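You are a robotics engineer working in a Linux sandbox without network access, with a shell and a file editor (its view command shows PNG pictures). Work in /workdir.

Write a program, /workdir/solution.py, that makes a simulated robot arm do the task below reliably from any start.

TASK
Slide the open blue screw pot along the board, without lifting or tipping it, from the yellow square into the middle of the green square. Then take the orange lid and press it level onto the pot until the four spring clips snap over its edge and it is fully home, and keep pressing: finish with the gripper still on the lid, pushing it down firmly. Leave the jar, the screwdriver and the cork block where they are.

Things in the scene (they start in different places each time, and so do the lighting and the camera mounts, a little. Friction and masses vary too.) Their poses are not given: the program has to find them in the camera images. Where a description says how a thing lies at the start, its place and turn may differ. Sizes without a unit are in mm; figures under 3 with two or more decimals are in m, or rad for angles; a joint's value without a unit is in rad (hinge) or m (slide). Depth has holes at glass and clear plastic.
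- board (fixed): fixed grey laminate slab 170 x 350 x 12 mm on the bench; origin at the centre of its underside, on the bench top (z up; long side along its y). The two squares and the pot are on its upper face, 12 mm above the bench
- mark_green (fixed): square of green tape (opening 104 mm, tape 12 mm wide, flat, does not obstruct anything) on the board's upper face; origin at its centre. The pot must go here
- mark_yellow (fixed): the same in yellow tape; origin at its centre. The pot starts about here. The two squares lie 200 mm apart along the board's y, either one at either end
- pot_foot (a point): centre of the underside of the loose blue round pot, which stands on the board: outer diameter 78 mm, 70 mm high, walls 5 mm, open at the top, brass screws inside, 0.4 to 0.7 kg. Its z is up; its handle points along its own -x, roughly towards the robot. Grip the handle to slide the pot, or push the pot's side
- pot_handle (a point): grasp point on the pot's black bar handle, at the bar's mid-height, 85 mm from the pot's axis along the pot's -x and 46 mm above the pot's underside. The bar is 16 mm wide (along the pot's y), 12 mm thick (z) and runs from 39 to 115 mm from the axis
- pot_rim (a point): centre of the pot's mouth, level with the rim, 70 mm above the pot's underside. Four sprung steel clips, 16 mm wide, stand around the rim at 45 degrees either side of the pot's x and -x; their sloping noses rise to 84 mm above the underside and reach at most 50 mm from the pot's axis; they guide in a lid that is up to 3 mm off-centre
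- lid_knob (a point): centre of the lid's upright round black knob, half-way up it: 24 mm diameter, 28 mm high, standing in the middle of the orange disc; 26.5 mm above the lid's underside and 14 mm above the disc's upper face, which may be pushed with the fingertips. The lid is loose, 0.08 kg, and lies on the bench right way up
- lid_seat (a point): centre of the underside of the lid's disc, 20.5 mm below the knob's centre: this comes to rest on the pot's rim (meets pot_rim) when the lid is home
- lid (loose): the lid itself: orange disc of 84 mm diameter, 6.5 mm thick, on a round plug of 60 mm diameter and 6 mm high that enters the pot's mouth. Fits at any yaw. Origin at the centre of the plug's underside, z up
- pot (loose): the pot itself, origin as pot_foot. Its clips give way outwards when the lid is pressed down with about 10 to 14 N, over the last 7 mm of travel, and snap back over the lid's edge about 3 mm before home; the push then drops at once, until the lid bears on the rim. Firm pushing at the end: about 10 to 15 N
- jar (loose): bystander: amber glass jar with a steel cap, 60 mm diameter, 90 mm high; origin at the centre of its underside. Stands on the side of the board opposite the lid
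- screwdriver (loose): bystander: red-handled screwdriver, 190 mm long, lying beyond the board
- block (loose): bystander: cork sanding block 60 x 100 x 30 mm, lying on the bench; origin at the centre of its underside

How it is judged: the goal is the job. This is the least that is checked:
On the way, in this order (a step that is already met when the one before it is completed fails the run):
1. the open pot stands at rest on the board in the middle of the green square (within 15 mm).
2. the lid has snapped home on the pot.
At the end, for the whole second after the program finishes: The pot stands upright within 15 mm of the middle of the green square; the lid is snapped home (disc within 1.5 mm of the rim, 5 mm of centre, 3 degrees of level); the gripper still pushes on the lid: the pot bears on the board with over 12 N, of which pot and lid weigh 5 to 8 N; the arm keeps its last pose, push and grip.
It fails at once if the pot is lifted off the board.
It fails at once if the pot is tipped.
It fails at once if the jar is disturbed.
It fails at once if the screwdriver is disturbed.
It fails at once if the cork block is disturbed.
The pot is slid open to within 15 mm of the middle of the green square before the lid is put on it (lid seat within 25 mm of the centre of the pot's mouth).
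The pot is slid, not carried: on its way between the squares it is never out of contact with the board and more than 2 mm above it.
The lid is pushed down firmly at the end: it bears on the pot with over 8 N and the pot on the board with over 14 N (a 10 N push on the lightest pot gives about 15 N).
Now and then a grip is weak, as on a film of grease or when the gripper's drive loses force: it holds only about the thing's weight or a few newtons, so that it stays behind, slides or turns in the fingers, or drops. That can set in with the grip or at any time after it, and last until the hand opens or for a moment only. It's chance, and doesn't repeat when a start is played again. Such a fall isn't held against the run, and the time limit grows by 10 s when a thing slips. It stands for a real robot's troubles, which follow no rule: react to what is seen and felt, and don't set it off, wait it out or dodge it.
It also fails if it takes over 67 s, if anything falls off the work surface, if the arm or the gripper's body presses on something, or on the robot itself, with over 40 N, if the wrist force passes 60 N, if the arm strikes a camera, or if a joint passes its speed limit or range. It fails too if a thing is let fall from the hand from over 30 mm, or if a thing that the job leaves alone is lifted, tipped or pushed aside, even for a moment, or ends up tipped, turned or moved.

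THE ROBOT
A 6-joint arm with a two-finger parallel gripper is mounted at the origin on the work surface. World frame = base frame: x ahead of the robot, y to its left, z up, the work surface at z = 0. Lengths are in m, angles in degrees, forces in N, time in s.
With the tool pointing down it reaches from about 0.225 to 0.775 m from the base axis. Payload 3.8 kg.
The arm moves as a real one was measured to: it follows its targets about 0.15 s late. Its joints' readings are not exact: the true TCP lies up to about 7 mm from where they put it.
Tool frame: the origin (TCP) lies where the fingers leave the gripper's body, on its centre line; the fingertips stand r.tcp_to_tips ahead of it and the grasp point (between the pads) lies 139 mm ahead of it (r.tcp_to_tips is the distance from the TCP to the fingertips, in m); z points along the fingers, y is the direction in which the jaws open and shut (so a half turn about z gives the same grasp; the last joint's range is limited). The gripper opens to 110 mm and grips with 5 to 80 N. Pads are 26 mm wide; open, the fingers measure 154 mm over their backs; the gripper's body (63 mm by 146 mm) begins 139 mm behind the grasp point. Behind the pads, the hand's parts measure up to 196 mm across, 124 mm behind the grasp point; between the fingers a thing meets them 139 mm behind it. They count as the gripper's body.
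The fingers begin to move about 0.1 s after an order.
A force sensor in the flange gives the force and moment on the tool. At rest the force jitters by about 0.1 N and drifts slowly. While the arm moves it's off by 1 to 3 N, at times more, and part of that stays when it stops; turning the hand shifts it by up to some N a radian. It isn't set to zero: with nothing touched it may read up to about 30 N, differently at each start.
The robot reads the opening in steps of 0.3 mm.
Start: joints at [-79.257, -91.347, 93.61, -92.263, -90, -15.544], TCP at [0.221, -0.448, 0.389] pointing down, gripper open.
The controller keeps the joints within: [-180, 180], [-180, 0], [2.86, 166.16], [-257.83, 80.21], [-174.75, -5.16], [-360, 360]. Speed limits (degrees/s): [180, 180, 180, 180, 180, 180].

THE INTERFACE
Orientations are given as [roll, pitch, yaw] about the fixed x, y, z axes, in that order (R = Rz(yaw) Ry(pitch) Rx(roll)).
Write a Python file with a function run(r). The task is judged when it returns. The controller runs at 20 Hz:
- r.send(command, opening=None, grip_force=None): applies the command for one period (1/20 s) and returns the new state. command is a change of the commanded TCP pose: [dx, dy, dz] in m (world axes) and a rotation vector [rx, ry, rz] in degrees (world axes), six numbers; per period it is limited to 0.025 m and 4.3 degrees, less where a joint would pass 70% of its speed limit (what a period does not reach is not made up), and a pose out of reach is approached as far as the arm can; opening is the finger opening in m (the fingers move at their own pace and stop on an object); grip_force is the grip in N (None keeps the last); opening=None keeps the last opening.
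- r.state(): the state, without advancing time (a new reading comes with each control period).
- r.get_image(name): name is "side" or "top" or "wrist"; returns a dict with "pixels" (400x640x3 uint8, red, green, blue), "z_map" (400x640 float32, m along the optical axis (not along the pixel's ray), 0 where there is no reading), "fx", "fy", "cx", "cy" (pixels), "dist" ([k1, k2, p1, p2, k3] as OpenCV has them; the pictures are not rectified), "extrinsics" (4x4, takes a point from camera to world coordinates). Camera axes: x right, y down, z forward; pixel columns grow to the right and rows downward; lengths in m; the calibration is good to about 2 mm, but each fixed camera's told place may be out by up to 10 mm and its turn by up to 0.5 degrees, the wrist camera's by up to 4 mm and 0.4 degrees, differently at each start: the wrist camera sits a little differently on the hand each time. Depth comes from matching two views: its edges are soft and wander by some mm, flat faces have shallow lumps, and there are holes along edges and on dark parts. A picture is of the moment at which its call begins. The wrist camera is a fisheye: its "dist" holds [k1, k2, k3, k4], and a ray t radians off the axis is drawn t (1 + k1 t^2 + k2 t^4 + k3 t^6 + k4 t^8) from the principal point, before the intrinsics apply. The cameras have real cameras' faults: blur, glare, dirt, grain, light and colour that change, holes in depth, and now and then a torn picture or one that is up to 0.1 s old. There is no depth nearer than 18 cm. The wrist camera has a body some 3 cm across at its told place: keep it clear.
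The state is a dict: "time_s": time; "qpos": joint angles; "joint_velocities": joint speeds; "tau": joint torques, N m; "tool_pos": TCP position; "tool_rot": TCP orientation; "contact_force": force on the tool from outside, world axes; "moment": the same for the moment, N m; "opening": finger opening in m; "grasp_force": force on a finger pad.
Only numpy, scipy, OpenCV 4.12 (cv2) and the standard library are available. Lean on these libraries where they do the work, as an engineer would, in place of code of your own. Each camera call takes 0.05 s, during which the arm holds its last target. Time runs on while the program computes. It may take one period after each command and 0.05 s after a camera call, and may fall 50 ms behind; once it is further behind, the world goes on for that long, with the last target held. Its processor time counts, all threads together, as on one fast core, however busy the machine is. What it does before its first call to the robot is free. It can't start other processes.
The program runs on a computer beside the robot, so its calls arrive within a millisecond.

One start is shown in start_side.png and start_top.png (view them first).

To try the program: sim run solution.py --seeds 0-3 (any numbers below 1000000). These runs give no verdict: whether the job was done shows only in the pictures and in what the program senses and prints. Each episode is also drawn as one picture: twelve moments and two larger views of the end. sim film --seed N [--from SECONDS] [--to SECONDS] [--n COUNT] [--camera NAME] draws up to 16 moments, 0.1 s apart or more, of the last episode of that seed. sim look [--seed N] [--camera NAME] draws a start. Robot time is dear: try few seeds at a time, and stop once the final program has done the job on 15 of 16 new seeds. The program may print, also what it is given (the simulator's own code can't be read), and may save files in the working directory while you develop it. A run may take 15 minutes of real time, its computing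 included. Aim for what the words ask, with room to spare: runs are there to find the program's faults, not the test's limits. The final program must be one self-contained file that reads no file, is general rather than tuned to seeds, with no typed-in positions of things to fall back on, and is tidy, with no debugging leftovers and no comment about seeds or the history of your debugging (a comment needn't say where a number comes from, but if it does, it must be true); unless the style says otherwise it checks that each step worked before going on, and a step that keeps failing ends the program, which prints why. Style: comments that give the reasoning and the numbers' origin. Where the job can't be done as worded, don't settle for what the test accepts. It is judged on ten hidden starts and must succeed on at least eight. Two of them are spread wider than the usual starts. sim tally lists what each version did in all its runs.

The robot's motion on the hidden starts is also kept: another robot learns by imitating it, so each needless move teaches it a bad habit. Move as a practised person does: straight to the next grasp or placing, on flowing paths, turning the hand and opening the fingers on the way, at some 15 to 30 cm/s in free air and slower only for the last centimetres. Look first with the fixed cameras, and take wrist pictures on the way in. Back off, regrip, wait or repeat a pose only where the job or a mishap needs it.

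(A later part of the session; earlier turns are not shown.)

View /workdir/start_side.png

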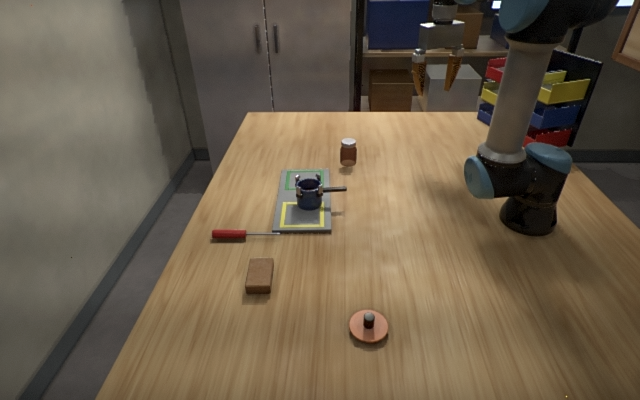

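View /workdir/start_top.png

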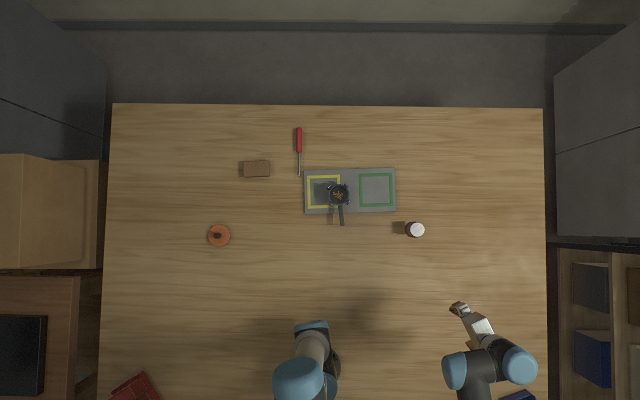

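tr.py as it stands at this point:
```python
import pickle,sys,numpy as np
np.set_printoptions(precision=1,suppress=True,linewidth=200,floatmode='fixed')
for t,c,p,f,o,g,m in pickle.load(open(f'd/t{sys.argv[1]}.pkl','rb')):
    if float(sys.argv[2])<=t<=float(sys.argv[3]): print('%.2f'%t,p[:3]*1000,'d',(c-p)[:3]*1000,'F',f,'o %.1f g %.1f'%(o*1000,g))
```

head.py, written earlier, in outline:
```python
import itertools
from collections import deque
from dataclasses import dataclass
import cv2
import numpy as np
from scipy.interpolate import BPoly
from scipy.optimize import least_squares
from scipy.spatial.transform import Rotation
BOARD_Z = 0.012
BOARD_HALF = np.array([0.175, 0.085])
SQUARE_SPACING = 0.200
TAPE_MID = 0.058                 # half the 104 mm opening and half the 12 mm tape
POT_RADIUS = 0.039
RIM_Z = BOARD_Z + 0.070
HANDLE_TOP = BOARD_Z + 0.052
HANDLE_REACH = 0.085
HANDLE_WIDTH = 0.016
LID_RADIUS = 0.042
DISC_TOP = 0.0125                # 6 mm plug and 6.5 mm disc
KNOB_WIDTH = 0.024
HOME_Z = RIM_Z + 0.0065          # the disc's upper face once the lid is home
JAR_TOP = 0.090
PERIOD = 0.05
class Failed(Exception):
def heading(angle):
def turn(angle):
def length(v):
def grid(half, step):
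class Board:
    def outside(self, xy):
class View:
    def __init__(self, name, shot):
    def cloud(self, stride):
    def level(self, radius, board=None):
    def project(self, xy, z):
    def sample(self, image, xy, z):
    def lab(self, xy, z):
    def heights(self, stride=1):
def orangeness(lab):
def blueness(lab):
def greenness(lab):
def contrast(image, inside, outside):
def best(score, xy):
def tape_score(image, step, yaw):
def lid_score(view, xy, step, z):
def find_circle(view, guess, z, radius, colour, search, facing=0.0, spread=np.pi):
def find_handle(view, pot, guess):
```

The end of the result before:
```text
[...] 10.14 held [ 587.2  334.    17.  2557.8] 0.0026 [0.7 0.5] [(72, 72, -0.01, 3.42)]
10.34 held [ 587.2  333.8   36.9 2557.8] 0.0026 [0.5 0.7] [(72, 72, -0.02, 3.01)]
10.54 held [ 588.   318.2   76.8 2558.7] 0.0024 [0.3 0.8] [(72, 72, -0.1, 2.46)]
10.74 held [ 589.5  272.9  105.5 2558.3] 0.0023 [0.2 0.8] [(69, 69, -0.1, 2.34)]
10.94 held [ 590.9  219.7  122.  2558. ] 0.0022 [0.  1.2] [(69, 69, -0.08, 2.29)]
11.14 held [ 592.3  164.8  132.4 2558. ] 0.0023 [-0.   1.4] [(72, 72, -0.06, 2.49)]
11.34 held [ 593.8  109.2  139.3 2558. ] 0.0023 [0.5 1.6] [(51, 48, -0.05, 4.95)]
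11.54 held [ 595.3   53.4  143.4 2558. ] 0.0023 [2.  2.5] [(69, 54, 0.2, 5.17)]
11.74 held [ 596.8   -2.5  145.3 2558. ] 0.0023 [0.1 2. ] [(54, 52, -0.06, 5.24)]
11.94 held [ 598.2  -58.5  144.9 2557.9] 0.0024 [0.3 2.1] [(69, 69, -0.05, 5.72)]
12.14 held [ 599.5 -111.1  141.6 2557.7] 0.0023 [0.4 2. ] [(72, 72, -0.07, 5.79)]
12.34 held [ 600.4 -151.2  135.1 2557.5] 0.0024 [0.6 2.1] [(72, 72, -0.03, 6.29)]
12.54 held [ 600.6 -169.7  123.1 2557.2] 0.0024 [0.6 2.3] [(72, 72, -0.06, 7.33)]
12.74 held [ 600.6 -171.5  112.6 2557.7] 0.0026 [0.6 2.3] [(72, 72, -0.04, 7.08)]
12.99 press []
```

```bash
cd /workdir; python3 tr.py 00916 3.2 6; echo; python3 tr.py 00916 8.5 10.4; echo;  python3 tr.py 00916 12.6 18
```

View /workdir/pics/film_27_1.png

```text
3.29 [489.6  -2.6  47.6] d [ 0.1  0.1 -3.7] F [-1.0  1.8 -0.4] o 49.9 g 0.0
3.34 [489.6  -2.6  46.2] d [ 0.1  0.0 -3.0] F [-1.7  1.7 -0.2] o 49.9 g 0.0
3.39 [489.7  -2.5  45.1] d [ 0.0  0.0 -1.9] F [-0.0 -0.3  0.6] o 49.9 g 0.0
3.44 [489.7  -2.5  44.2] d [ 0.1 -0.0 -1.0] F [-0.0 -0.2  0.9] o 49.9 g 0.0
3.49 [489.7  -2.5  43.7] d [ 0.1 -0.0 -0.5] F [ 0.3 -0.2  0.3] o 46.9 g 0.0
3.54 [489.7  -2.5  43.5] d [ 0.0 -0.0 -0.3] F [ 0.3  0.2 -0.0] o 42.3 g 0.0
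3.59 [489.7  -2.5  43.3] d [ 0.0 -0.0 -0.1] F [0.6 0.3 0.3] o 37.7 g 0.0
3.64 [489.7  -2.5  43.2] d [ 0.0 -0.0 -0.0] F [0.8 0.3 0.3] o 32.8 g 0.0
3.69 [489.7  -2.5  43.3] d [ 0.0 -0.0 -0.0] F [0.5 0.1 0.4] o 27.6 g 0.0
3.74 [489.7  -2.5  43.2] d [ 0.0  0.0 -0.0] F [0.5 0.3 0.4] o 22.6 g 0.0
3.79 [489.7  -2.5  43.2] d [0.0 0.0 0.0] F [0.6 0.4 0.2] o 17.7 g 0.0
3.84 [489.7  -2.5  43.2] d [ 0.0  0.0 -0.0] F [-0.8 -1.5  0.7] o 13.4 g 39.9
3.94 [489.7  -2.6  43.2] d [ 0.5 -1.3 -0.0] F [-0.3  0.0  0.6] o 13.4 g 39.9
3.99 [489.7  -2.8  43.2] d [ 1.2 -3.5  0.0] F [-1.8  1.8  1.9] o 13.4 g 39.9
4.04 [490.1  -3.7  43.2] d [ 2.5 -8.0 -0.0] F [-1.2  3.1  1.2] o 13.4 g 39.9
4.14 [491.6  -8.3  43.2] d [  3.3 -11.1  -0.0] F [-0.5  2.3  1.0] o 13.4 g 39.9
4.19 [492.5 -11.4  43.2] d [  4.2 -14.3   0.0] F [-1.0  2.4  0.9] o 13.4 g 40.0
4.24 [493.9 -16.0  43.2] d [  6.0 -20.4   0.0] F [-0.8  3.0  0.6] o 13.4 g 40.0
4.34 [497.7 -28.5  43.2] d [  5.6 -18.8   0.0] F [-0.7  0.7 -0.6] o 13.4 g 39.9
4.39 [499.5 -34.4  43.2] d [  6.0 -20.2   0.0] F [-0.6  2.4  1.0] o 13.4 g 40.0
4.44 [501.6 -41.5  43.2] d [  7.1 -23.9   0.1] F [-0.6  1.6  0.3] o 13.4 g 39.9
4.54 [506.2 -56.4  43.2] d [  5.9 -19.8   0.0] F [-0.0  0.4  0.2] o 13.4 g 39.9
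4.59 [508.1 -62.9  43.1] d [  6.1 -20.2   0.1] F [-0.7  2.0  1.0] o 13.4 g 40.0
4.64 [510.4 -70.1  43.2] d [  6.7 -22.3   0.0] F [0.2 1.3 0.5] o 13.4 g 39.9
4.74 [514.7 -84.2  43.2] d [  5.0 -16.4   0.0] F [0.4 0.3 0.3] o 13.4 g 39.9
4.79 [516.4 -89.7  43.2] d [  4.8 -15.7   0.1] F [-0.4  1.8  1.2] o 13.4 g 39.9
4.84 [518.2 -95.4  43.2] d [  5.0 -16.3   0.0] F [0.0 1.4 0.8] o 13.4 g 39.9
4.94 [ 521.4 -105.8   43.2] d [  3.3 -10.9   0.0] F [0.3 0.2 0.9] o 13.4 g 39.9
4.99 [ 522.6 -109.6   43.2] d [ 3.0 -9.7  0.0] F [-0.6  1.0  1.7] o 13.4 g 39.9
5.04 [ 523.8 -113.2   43.3] d [ 2.7 -9.0 -0.1] F [-0.7  1.8  2.0] o 13.4 g 39.9
5.14 [ 525.6 -119.1   43.3] d [ 1.6 -4.9 -0.1] F [0.2 1.0 2.4] o 13.4 g 39.9
5.19 [ 526.1 -120.9   43.2] d [ 1.4 -3.8 -0.0] F [-0.5  1.4  2.8] o 13.4 g 39.9
5.24 [ 526.7 -122.4   43.2] d [ 1.3 -3.4 -0.0] F [-0.6  2.1  1.8] o 13.4 g 39.9
5.34 [ 527.6 -124.5   43.3] d [ 0.5 -1.4 -0.1] F [-0.6  1.3  2.2] o 13.4 g 39.9
5.39 [ 527.8 -125.1   43.3] d [ 0.3 -0.8 -0.1] F [-0.8  1.4  2.4] o 13.4 g 39.9
5.44 [ 528.0 -125.4   43.3] d [ 0.1 -0.5 -0.1] F [-0.7  1.2  2.8] o 13.4 g 39.9
5.49 [ 528.0 -125.6   43.3] d [ 0.1 -0.3 -0.1] F [-0.7  1.3  2.4] o 13.4 g 39.9
5.54 [ 528.1 -125.6   43.3] d [ 0.0 -0.2 -0.1] F [-0.6  1.6  2.7] o 13.4 g 39.9
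5.59 [ 528.1 -125.7   43.3] d [ 0.0 -0.2 -0.1] F [-0.9  1.5  2.5] o 13.4 g 39.9
5.64 [ 528.1 -125.8   43.3] d [ 0.0 -0.1 -0.0] F [-0.2 -0.0  0.3] o 22.6 g 0.0
5.69 [ 528.1 -125.9   43.2] d [ 0.0 -0.0 -0.0] F [-0.3 -0.1  0.6] o 36.4 g 0.0
5.79 [ 528.1 -125.9   43.2] d [ 0.0 -0.0  1.9] F [-0.3 -0.1  0.2] o 44.0 g 0.0
5.84 [ 528.0 -125.9   43.6] d [ 0.1 -0.0  5.1] F [-0.0 -0.1 -0.1] o 44.6 g 0.0
5.89 [ 528.0 -125.8   45.0] d [ 0.2 -0.1 12.4] F [-0.3  0.2 -1.4] o 44.9 g 0.0
5.99 [ 528.1 -125.9   52.3] d [ 0.0 -0.0 18.6] F [-0.6 -0.8 -0.4] o 44.9 g 0.0

8.59 [587.4 334.1  23.4] d [ 0.1  0.1 -1.5] F [ 0.0 -0.0  0.3] o 44.9 g 0.0
8.64 [587.4 334.0  22.7] d [ 0.0  0.1 -1.3] F [-0.3 -0.0  0.1] o 44.9 g 0.0
8.69 [587.4 334.1  22.2] d [ 0.0  0.1 -1.3] F [-0.2 -0.2  0.1] o 44.9 g 0.0
8.74 [587.5 334.1  21.7] d [-0.0 -0.0 -1.4] F [ 0.2 -0.1  0.1] o 44.9 g 0.0
8.79 [587.5 334.1  21.2] d [-0.0  0.0 -1.4] F [0.2 0.4 0.2] o 44.9 g 0.0
8.84 [587.4 334.1  20.7] d [ 0.0 -0.0 -1.4] F [ 0.1 -0.2  0.6] o 44.9 g 0.0
8.89 [587.4 334.1  20.2] d [ 0.0  0.0 -1.4] F [-0.1 -0.3  0.4] o 44.9 g 0.0
8.94 [587.4 334.1  19.7] d [ 0.0  0.0 -1.4] F [-0.3 -0.2  0.1] o 44.9 g 0.0
8.99 [587.5 334.1  19.3] d [-0.0 -0.0 -1.4] F [ 0.0  0.2 -0.1] o 44.9 g 0.0
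9.04 [587.4 334.1  18.7] d [ 0.0 -0.0 -1.4] F [ 0.2 -0.2 -0.2] o 44.9 g 0.0
9.09 [587.4 334.1  18.2] d [ 0.0  0.0 -1.3] F [ 0.3 -0.4 -0.1] o 44.9 g 0.0
9.14 [587.4 334.2  17.8] d [ 0.0 -0.0 -1.4] F [ 0.2 -0.3  0.5] o 44.9 g 0.0
9.19 [587.5 334.1  17.3] d [-0.0  0.0 -1.4] F [ 0.3 -0.3  0.7] o 44.9 g 0.0
9.24 [587.4 334.1  16.8] d [ 0.0  0.0 -1.4] F [0.3 0.1 0.4] o 44.9 g 0.0
9.29 [587.5 334.1  16.3] d [-0.0  0.0 -1.4] F [-0.1  0.8  0.3] o 44.9 g 0.0
9.34 [587.4 334.1  15.8] d [ 0.0 -0.0 -1.4] F [-0.2  0.1  0.3] o 44.9 g 0.0
9.39 [587.4 334.1  15.2] d [ 0.0 -0.0 -1.4] F [-0.2  0.0  0.5] o 44.9 g 0.3
9.44 [587.5 334.2  14.8] d [-0.1 -0.1 -1.5] F [-0.8 -0.5  3.5] o 44.9 g 1.7
9.49 [587.6 334.2  14.6] d [-0.1 -0.1  0.8] F [-1.6 -0.8  6.5] o 44.9 g 3.4
9.54 [587.6 334.2  14.7] d [-0.1 -0.0  0.6] F [-1.4 -0.7  5.0] o 44.9 g 2.5
9.59 [587.6 334.2  15.0] d [-0.1 -0.0  0.3] F [-0.4 -0.2  2.2] o 44.9 g 0.9
9.64 [587.6 334.2  15.2] d [-0.1 -0.1  0.2] F [0.6 0.2 0.9] o 41.7 g 0.3
9.69 [587.5 334.2  15.3] d [-0.1 -0.1  0.0] F [0.6 0.2 0.6] o 37.4 g 0.1
9.74 [587.5 334.1  15.3] d [-0.1 -0.0  0.0] F [0.3 0.1 0.9] o 32.8 g 0.1
9.79 [587.5 334.1  15.3] d [-0.0 -0.0  0.0] F [-0.0 -0.2  0.7] o 27.9 g 0.3
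9.84 [587.5 334.1  15.3] d [-0.0 -0.0  0.0] F [-0.1 -0.4  0.4] o 22.6 g 4.0
9.89 [587.5 334.2  15.4] d [-0.0 -0.0 -0.0] F [0.1 0.1 0.3] o 20.7 g 50.0
9.99 [587.5 334.2  15.4] d [-0.0 -0.0  1.8] F [-0.1  0.1 -0.3] o 20.7 g 50.0
10.04 [587.4 334.1  15.7] d [0.1 0.0 5.1] F [ 0.4 -0.3 -1.1] o 20.7 g 50.0
10.09 [587.2 334.1  17.0] d [ 0.2  0.0 12.5] F [ 0.6 -0.0 -2.3] o 20.7 g 50.0
10.19 [587.3 334.1  24.3] d [ 0.1  0.0 18.0] F [ 0.9  0.8 -1.0] o 20.7 g 50.0
10.24 [587.1 334.0  29.3] d [ 0.3 -0.1 23.6] F [-0.0 -0.1 -2.6] o 20.7 g 50.0
10.29 [587.2 333.8  36.9] d [ 0.4 -6.2 33.9] F [ 1.6  0.2 -3.1] o 20.7 g 50.0
10.39 [587.9 330.5  57.7] d [  0.1 -17.5  28.0] F [ 1.0  1.4 -0.2] o 20.7 g 50.0

12.64 [ 600.5 -171.3  114.5] d [ 0.1 -0.4 -5.1] F [ 0.0  0.2 -0.3] o 20.7 g 50.0
12.69 [ 600.6 -171.5  112.6] d [ 0.0 -0.2 -4.7] F [-0.2  0.0 -0.3] o 20.7 g 50.0
12.79 [ 600.5 -171.6  109.4] d [ 0.1 -0.1 -2.5] F [-0.3 -0.2 -1.0] o 20.7 g 50.0
12.84 [ 600.5 -171.6  108.4] d [ 0.1 -0.1 -1.5] F [ 0.6 -0.0 -0.8] o 20.7 g 50.0
12.89 [ 600.5 -171.6  107.7] d [ 0.1 -0.1 -0.8] F [ 0.6 -0.1 -1.1] o 20.7 g 50.0
12.94 [ 600.5 -171.6  107.3] d [ 0.1 -0.1 -0.4] F [ 0.5  0.0 -0.8] o 20.7 g 50.0
12.99 [ 600.5 -171.7  107.1] d [ 0.1 -0.1 -0.2] F [ 0.6 -0.3 -0.7] o 20.7 g 50.0
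13.04 [ 600.6 -171.7  106.9] d [ 0.1 -0.0 -0.4] F [-0.1 -0.1  0.4] o 20.7 g 50.0
13.09 [ 600.6 -171.7  106.8] d [ 0.0 -0.0 -0.7] F [0.1 0.2 0.2] o 20.7 g 50.0
13.14 [ 600.6 -171.7  106.6] d [ 0.0 -0.0 -0.8] F [-0.1 -0.1  0.6] o 20.7 g 50.0
13.19 [ 600.6 -171.7  106.3] d [ 0.0 -0.0 -0.9] F [-0.5 -0.2  0.2] o 20.7 g 50.0
13.24 [ 600.6 -171.7  105.9] d [ 0.1 -0.0 -1.0] F [-0.1 -0.1  0.5] o 20.7 g 50.0
13.29 [ 600.5 -171.7  105.5] d [ 0.1 -0.0 -1.0] F [-0.1  0.3  0.5] o 20.7 g 50.0
13.34 [ 600.5 -171.7  105.1] d [ 0.1 -0.0 -1.0] F [0.1 0.2 0.4] o 20.7 g 50.0
13.39 [ 600.6 -171.7  104.7] d [ 0.0 -0.1 -1.0] F [-0.1  0.2  0.4] o 20.7 g 50.0
13.44 [ 600.6 -171.7  104.3] d [ 0.1 -0.0 -1.0] F [-0.2 -0.1  0.4] o 20.7 g 50.0
13.49 [ 600.6 -171.7  103.9] d [ 0.0 -0.1 -1.0] F [-0.2  0.2  0.6] o 20.7 g 50.0
13.54 [ 600.5 -171.7  103.5] d [ 0.1 -0.0 -1.0] F [0.0 0.2 0.6] o 20.7 g 50.0
13.59 [ 600.5 -171.7  103.1] d [ 0.1 -0.0 -1.0] F [ 0.0 -0.3  0.3] o 20.7 g 50.0
13.64 [ 600.5 -171.7  102.7] d [ 0.1 -0.0 -1.0] F [-0.1 -0.0  0.0] o 20.7 g 50.0
13.69 [ 600.6 -171.7  102.3] d [ 0.0 -0.0 -1.0] F [-0.0  0.2  0.1] o 20.7 g 50.0
13.74 [ 600.6 -171.7  101.9] d [ 0.0 -0.0 -1.0] F [0.0 0.1 0.3] o 20.7 g 50.0
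13.79 [ 600.6 -171.7  101.5] d [ 0.0 -0.0 -1.0] F [ 0.2  0.3 -0.4] o 20.7 g 50.0
13.84 [ 600.5 -171.7  101.1] d [ 0.1 -0.0 -1.0] F [-0.1  0.2 -0.4] o 20.7 g 50.0
13.89 [ 600.5 -171.7  100.7] d [ 0.1 -0.0 -1.0] F [-0.2  0.1 -0.4] o 20.7 g 50.0
13.94 [ 600.6 -171.7  100.3] d [ 0.1 -0.0 -1.0] F [-0.3  0.2 -0.4] o 20.7 g 50.0
13.99 [ 600.6 -171.7   99.9] d [ 0.0 -0.1 -1.0] F [0.2 0.1 0.1] o 20.7 g 50.0
14.04 [ 600.5 -171.7   99.5] d [ 0.1 -0.0 -1.0] F [-0.1  0.0  0.4] o 20.7 g 50.0
14.09 [ 600.6 -171.7   99.1] d [ 0.1 -0.1 -1.0] F [-0.3  0.3  0.4] o 20.7 g 50.0
14.14 [ 600.5 -171.7   98.7] d [ 0.1 -0.0 -1.0] F [-0.6  0.2  0.5] o 20.7 g 50.0
14.19 [ 600.5 -171.7   98.4] d [ 0.1 -0.0 -1.1] F [-0.9 -0.1  1.9] o 20.7 g 50.0
14.24 [ 600.5 -171.8   98.0] d [ 0.1  0.0 -1.1] F [-1.6  0.1  2.3] o 20.7 g 50.0
14.29 [ 600.5 -171.8   97.7] d [ 0.1  0.1 -1.2] F [-2.1 -0.0  2.9] o 20.7 g 50.0
14.34 [ 600.5 -171.9   97.3] d [ 0.1  0.2 -1.2] F [-2.5 -0.8  3.8] o 20.7 g 50.0
14.39 [ 600.6 -172.0   97.1] d [ 0.0  0.2 -1.4] F [-3.0 -0.6  5.8] o 20.7 g 50.0
14.44 [ 600.6 -172.0   96.8] d [-0.0  0.2 -1.5] F [-3.4 -0.2  6.2] o 20.7 g 50.0
14.49 [ 600.6 -172.0   96.4] d [-0.0  0.2 -1.5] F [-3.2 -0.2  7.4] o 20.7 g 50.0
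14.54 [ 600.7 -172.0   96.1] d [-0.1  0.3 -1.6] F [-3.2  0.0  8.1] o 20.7 g 50.0
14.59 [ 600.7 -172.0   95.9] d [-0.1  0.3 -1.7] F [-3.0  0.2  9.2] o 20.7 g 50.0
14.64 [ 600.8 -172.1   95.5] d [-0.2  0.4 -1.8] F [-3.1  0.4 10.8] o 20.7 g 50.0
14.69 [ 600.9 -172.1   95.3] d [-0.3  0.3 -2.0] F [-2.8  0.1 11.6] o 20.7 g 50.0
14.74 [ 601.0 -172.1   95.0] d [-0.4  0.4 -2.1] F [-2.9  0.1 12.9] o 20.7 g 50.0
14.79 [ 601.1 -172.1   94.7] d [-0.4  0.4 -2.2] F [-2.7 -0.0 13.5] o 20.7 g 50.0
14.84 [ 601.1 -172.2   94.4] d [-0.5  0.4 -2.3] F [-2.9  0.5 14.5] o 20.7 g 50.1
14.89 [ 601.0 -172.1   93.9] d [-0.4  0.4 -2.2] F [-1.6 -0.5  5.8] o 20.7 g 50.0
14.94 [ 600.7 -171.9   92.9] d [-0.1  0.2 -1.6] F [-2.1 -0.7  2.9] o 20.7 g 50.0
14.99 [ 600.6 -171.9   92.3] d [ 0.0  0.2 -1.3] F [-1.4 -0.9  3.5] o 20.7 g 50.0
15.04 [ 600.6 -171.9   91.8] d [ 0.0  0.2 -1.3] F [-0.9 -1.7  0.1] o 20.7 g 50.0
15.09 [ 600.5 -171.7   91.2] d [ 0.1 -0.0 -1.1] F [-2.0  0.1  7.6] o 20.7 g 50.0
15.14 [ 600.6 -171.8   91.2] d [-0.0  0.1 -1.4] F [-3.2  0.8  9.7] o 20.7 g 50.0
15.19 [ 600.8 -171.9   91.1] d [-0.2  0.1 -1.8] F [-4.1  1.3 13.1] o 20.7 g 50.0
15.24 [ 600.9 -172.0   91.0] d [-0.3  0.2 -2.1] F [-4.5  2.1 16.4] o 20.7 g 50.0
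15.29 [ 601.1 -171.9   90.9] d [-0.5  0.2 -2.4] F [-5.5  2.4 20.0] o 20.7 g 50.1
15.34 [ 601.2 -172.1   90.8] d [-0.6  0.3 -2.3] F [-5.9  2.6 23.1] o 20.7 g 50.1
15.39 [ 601.3 -172.1   90.8] d [-0.7  0.4 -2.3] F [-6.3  2.7 25.2] o 20.7 g 50.1
15.44 [ 601.4 -172.2   90.8] d [-0.8  0.4 -2.3] F [-6.3  2.8 26.3] o 20.7 g 50.1
15.49 [ 601.4 -172.2   90.8] d [-0.8  0.5 -2.3] F [-6.4  2.8 26.3] o 20.7 g 50.1
15.54 [ 601.4 -172.2   90.8] d [-0.8  0.4 -2.3] F [-6.5  2.8 26.3] o 20.7 g 50.1
15.59 [ 601.4 -172.2   90.8] d [-0.8  0.4 -2.3] F [-6.5  2.8 26.4] o 20.7 g 50.1
15.64 [ 601.4 -172.2   90.8] d [-0.8  0.4 -2.3] F [-6.7  2.9 26.5] o 20.7 g 50.1
15.69 [ 601.4 -172.2   90.8] d [-0.8  0.4 -2.3] F [-6.4  2.9 26.5] o 20.7 g 50.1
15.74 [ 601.5 -172.2   90.8] d [-0.9  0.4 -2.3] F [-6.7  3.0 26.5] o 20.7 g 50.1
15.79 [ 601.4 -172.2   90.8] d [-0.8  0.4 -2.3] F [-6.5  2.8 26.6] o 20.7 g 50.1
```

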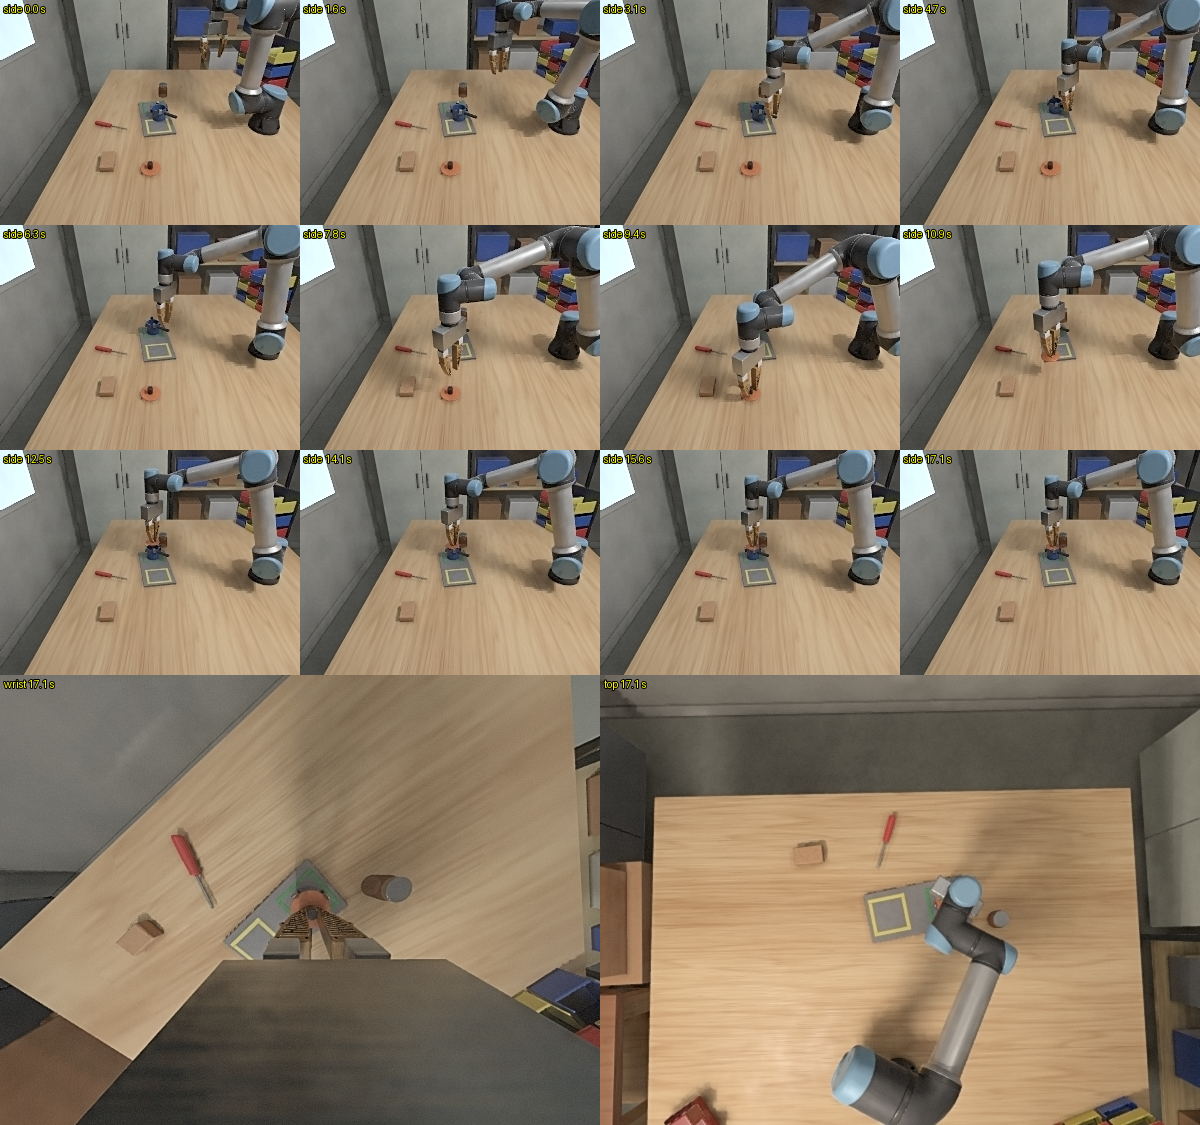

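```bash
cd /workdir; cat > t7.py <<'E'
import pickle,glob,sys
from head import *
np.set_printoptions(precision=1,suppress=True,linewidth=170)
B=Board(np.array([.6,-.171]),1.745)
T=[]
for f in sorted(glob.glob('d/s00916_*')):
    t,s=pickle.load(open(f,'rb'))
    if t<9.8: continue
    v=View('wrist',s);v.level(.3,B);yaw=2.558
    c=v.pos[:2]+turn(yaw)@[.0748,.025];z=v.pos[2]-.2207
    p=v.cloud(1).reshape(-1,3);q=(p[:,:2]-c)@turn(yaw)
    m=(length(q)<.036)&(q[:,0]<-.016)&(abs(p[:,2]-z)<.04)
    A=np.c_[q[m],np.ones(m.sum())]
    print(round(t,2),m.sum(),np.percentile(p[m,2]-z,[10,50,90])*1000 if m.sum() else 0,np.linalg.lstsq(A,p[m,2]-z)[0]*1000)
    h=v.heights()-z
    im=cv2.applyColorMap(np.uint8(np.clip(np.nan_to_num(h,nan=-1)/.06+.5,0,1)*255),cv2.COLORMAP_TURBO)
    T.append(cv2.resize(np.vstack([v.rgb[160:260,280:400,::-1],im[160:260,280:400]]),None,fx=2.5,fy=2.5))
cv2.imwrite('d/a.png',np.hstack(T[::3]))
E
python3 t7.py
```

View /workdir/d/a.png

```text
9.89 496 [-1.2 -0.3  0.5] [-0.2 -5.6 -0.3]
10.09 503 [-1.3 -0.3  0.5] [-5.4 -0.4 -0.5]
10.29 506 [-1.1 -0.3  0.7] [-2.8  6.2 -0.3]
10.49 501 [-1.2 -0.3  0.5] [ 0.1  4.3 -0.3]
10.69 502 [-1.2 -0.3  0.6] [-3.6  4.1 -0.4]
10.89 507 [-1.2 -0.3  0.6] [-8.8  1.3 -0.5]
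11.09 514 [-1.  -0.3  0.5] [-0.5  0.9 -0.3]
11.29 516 [-1.1 -0.3  0.5] [-3.4  0.  -0.4]
11.49 518 [-1.1 -0.2  0.6] [-13.5   0.9  -0.5]
11.69 527 [-1.1 -0.3  0.6] [18.6 -4.2  0.1]
11.89 525 [-1.1 -0.2  0.7] [20.2 -3.9  0.2]
12.09 524 [-1.  -0.2  0.7] [ 0.5 -0.7 -0.2]
12.29 524 [-1.1 -0.2  0.6] [ 4.3 -2.1 -0.1]
12.49 520 [-1.1 -0.2  0.6] [-5.4 -5.7 -0.3]
12.69 520 [-1.  -0.1  0.8] [-5.1 -3.6 -0.3]
15.79 502 [-1.  -0.2  0.7] [ 4.2 -3.4 -0.1]
```

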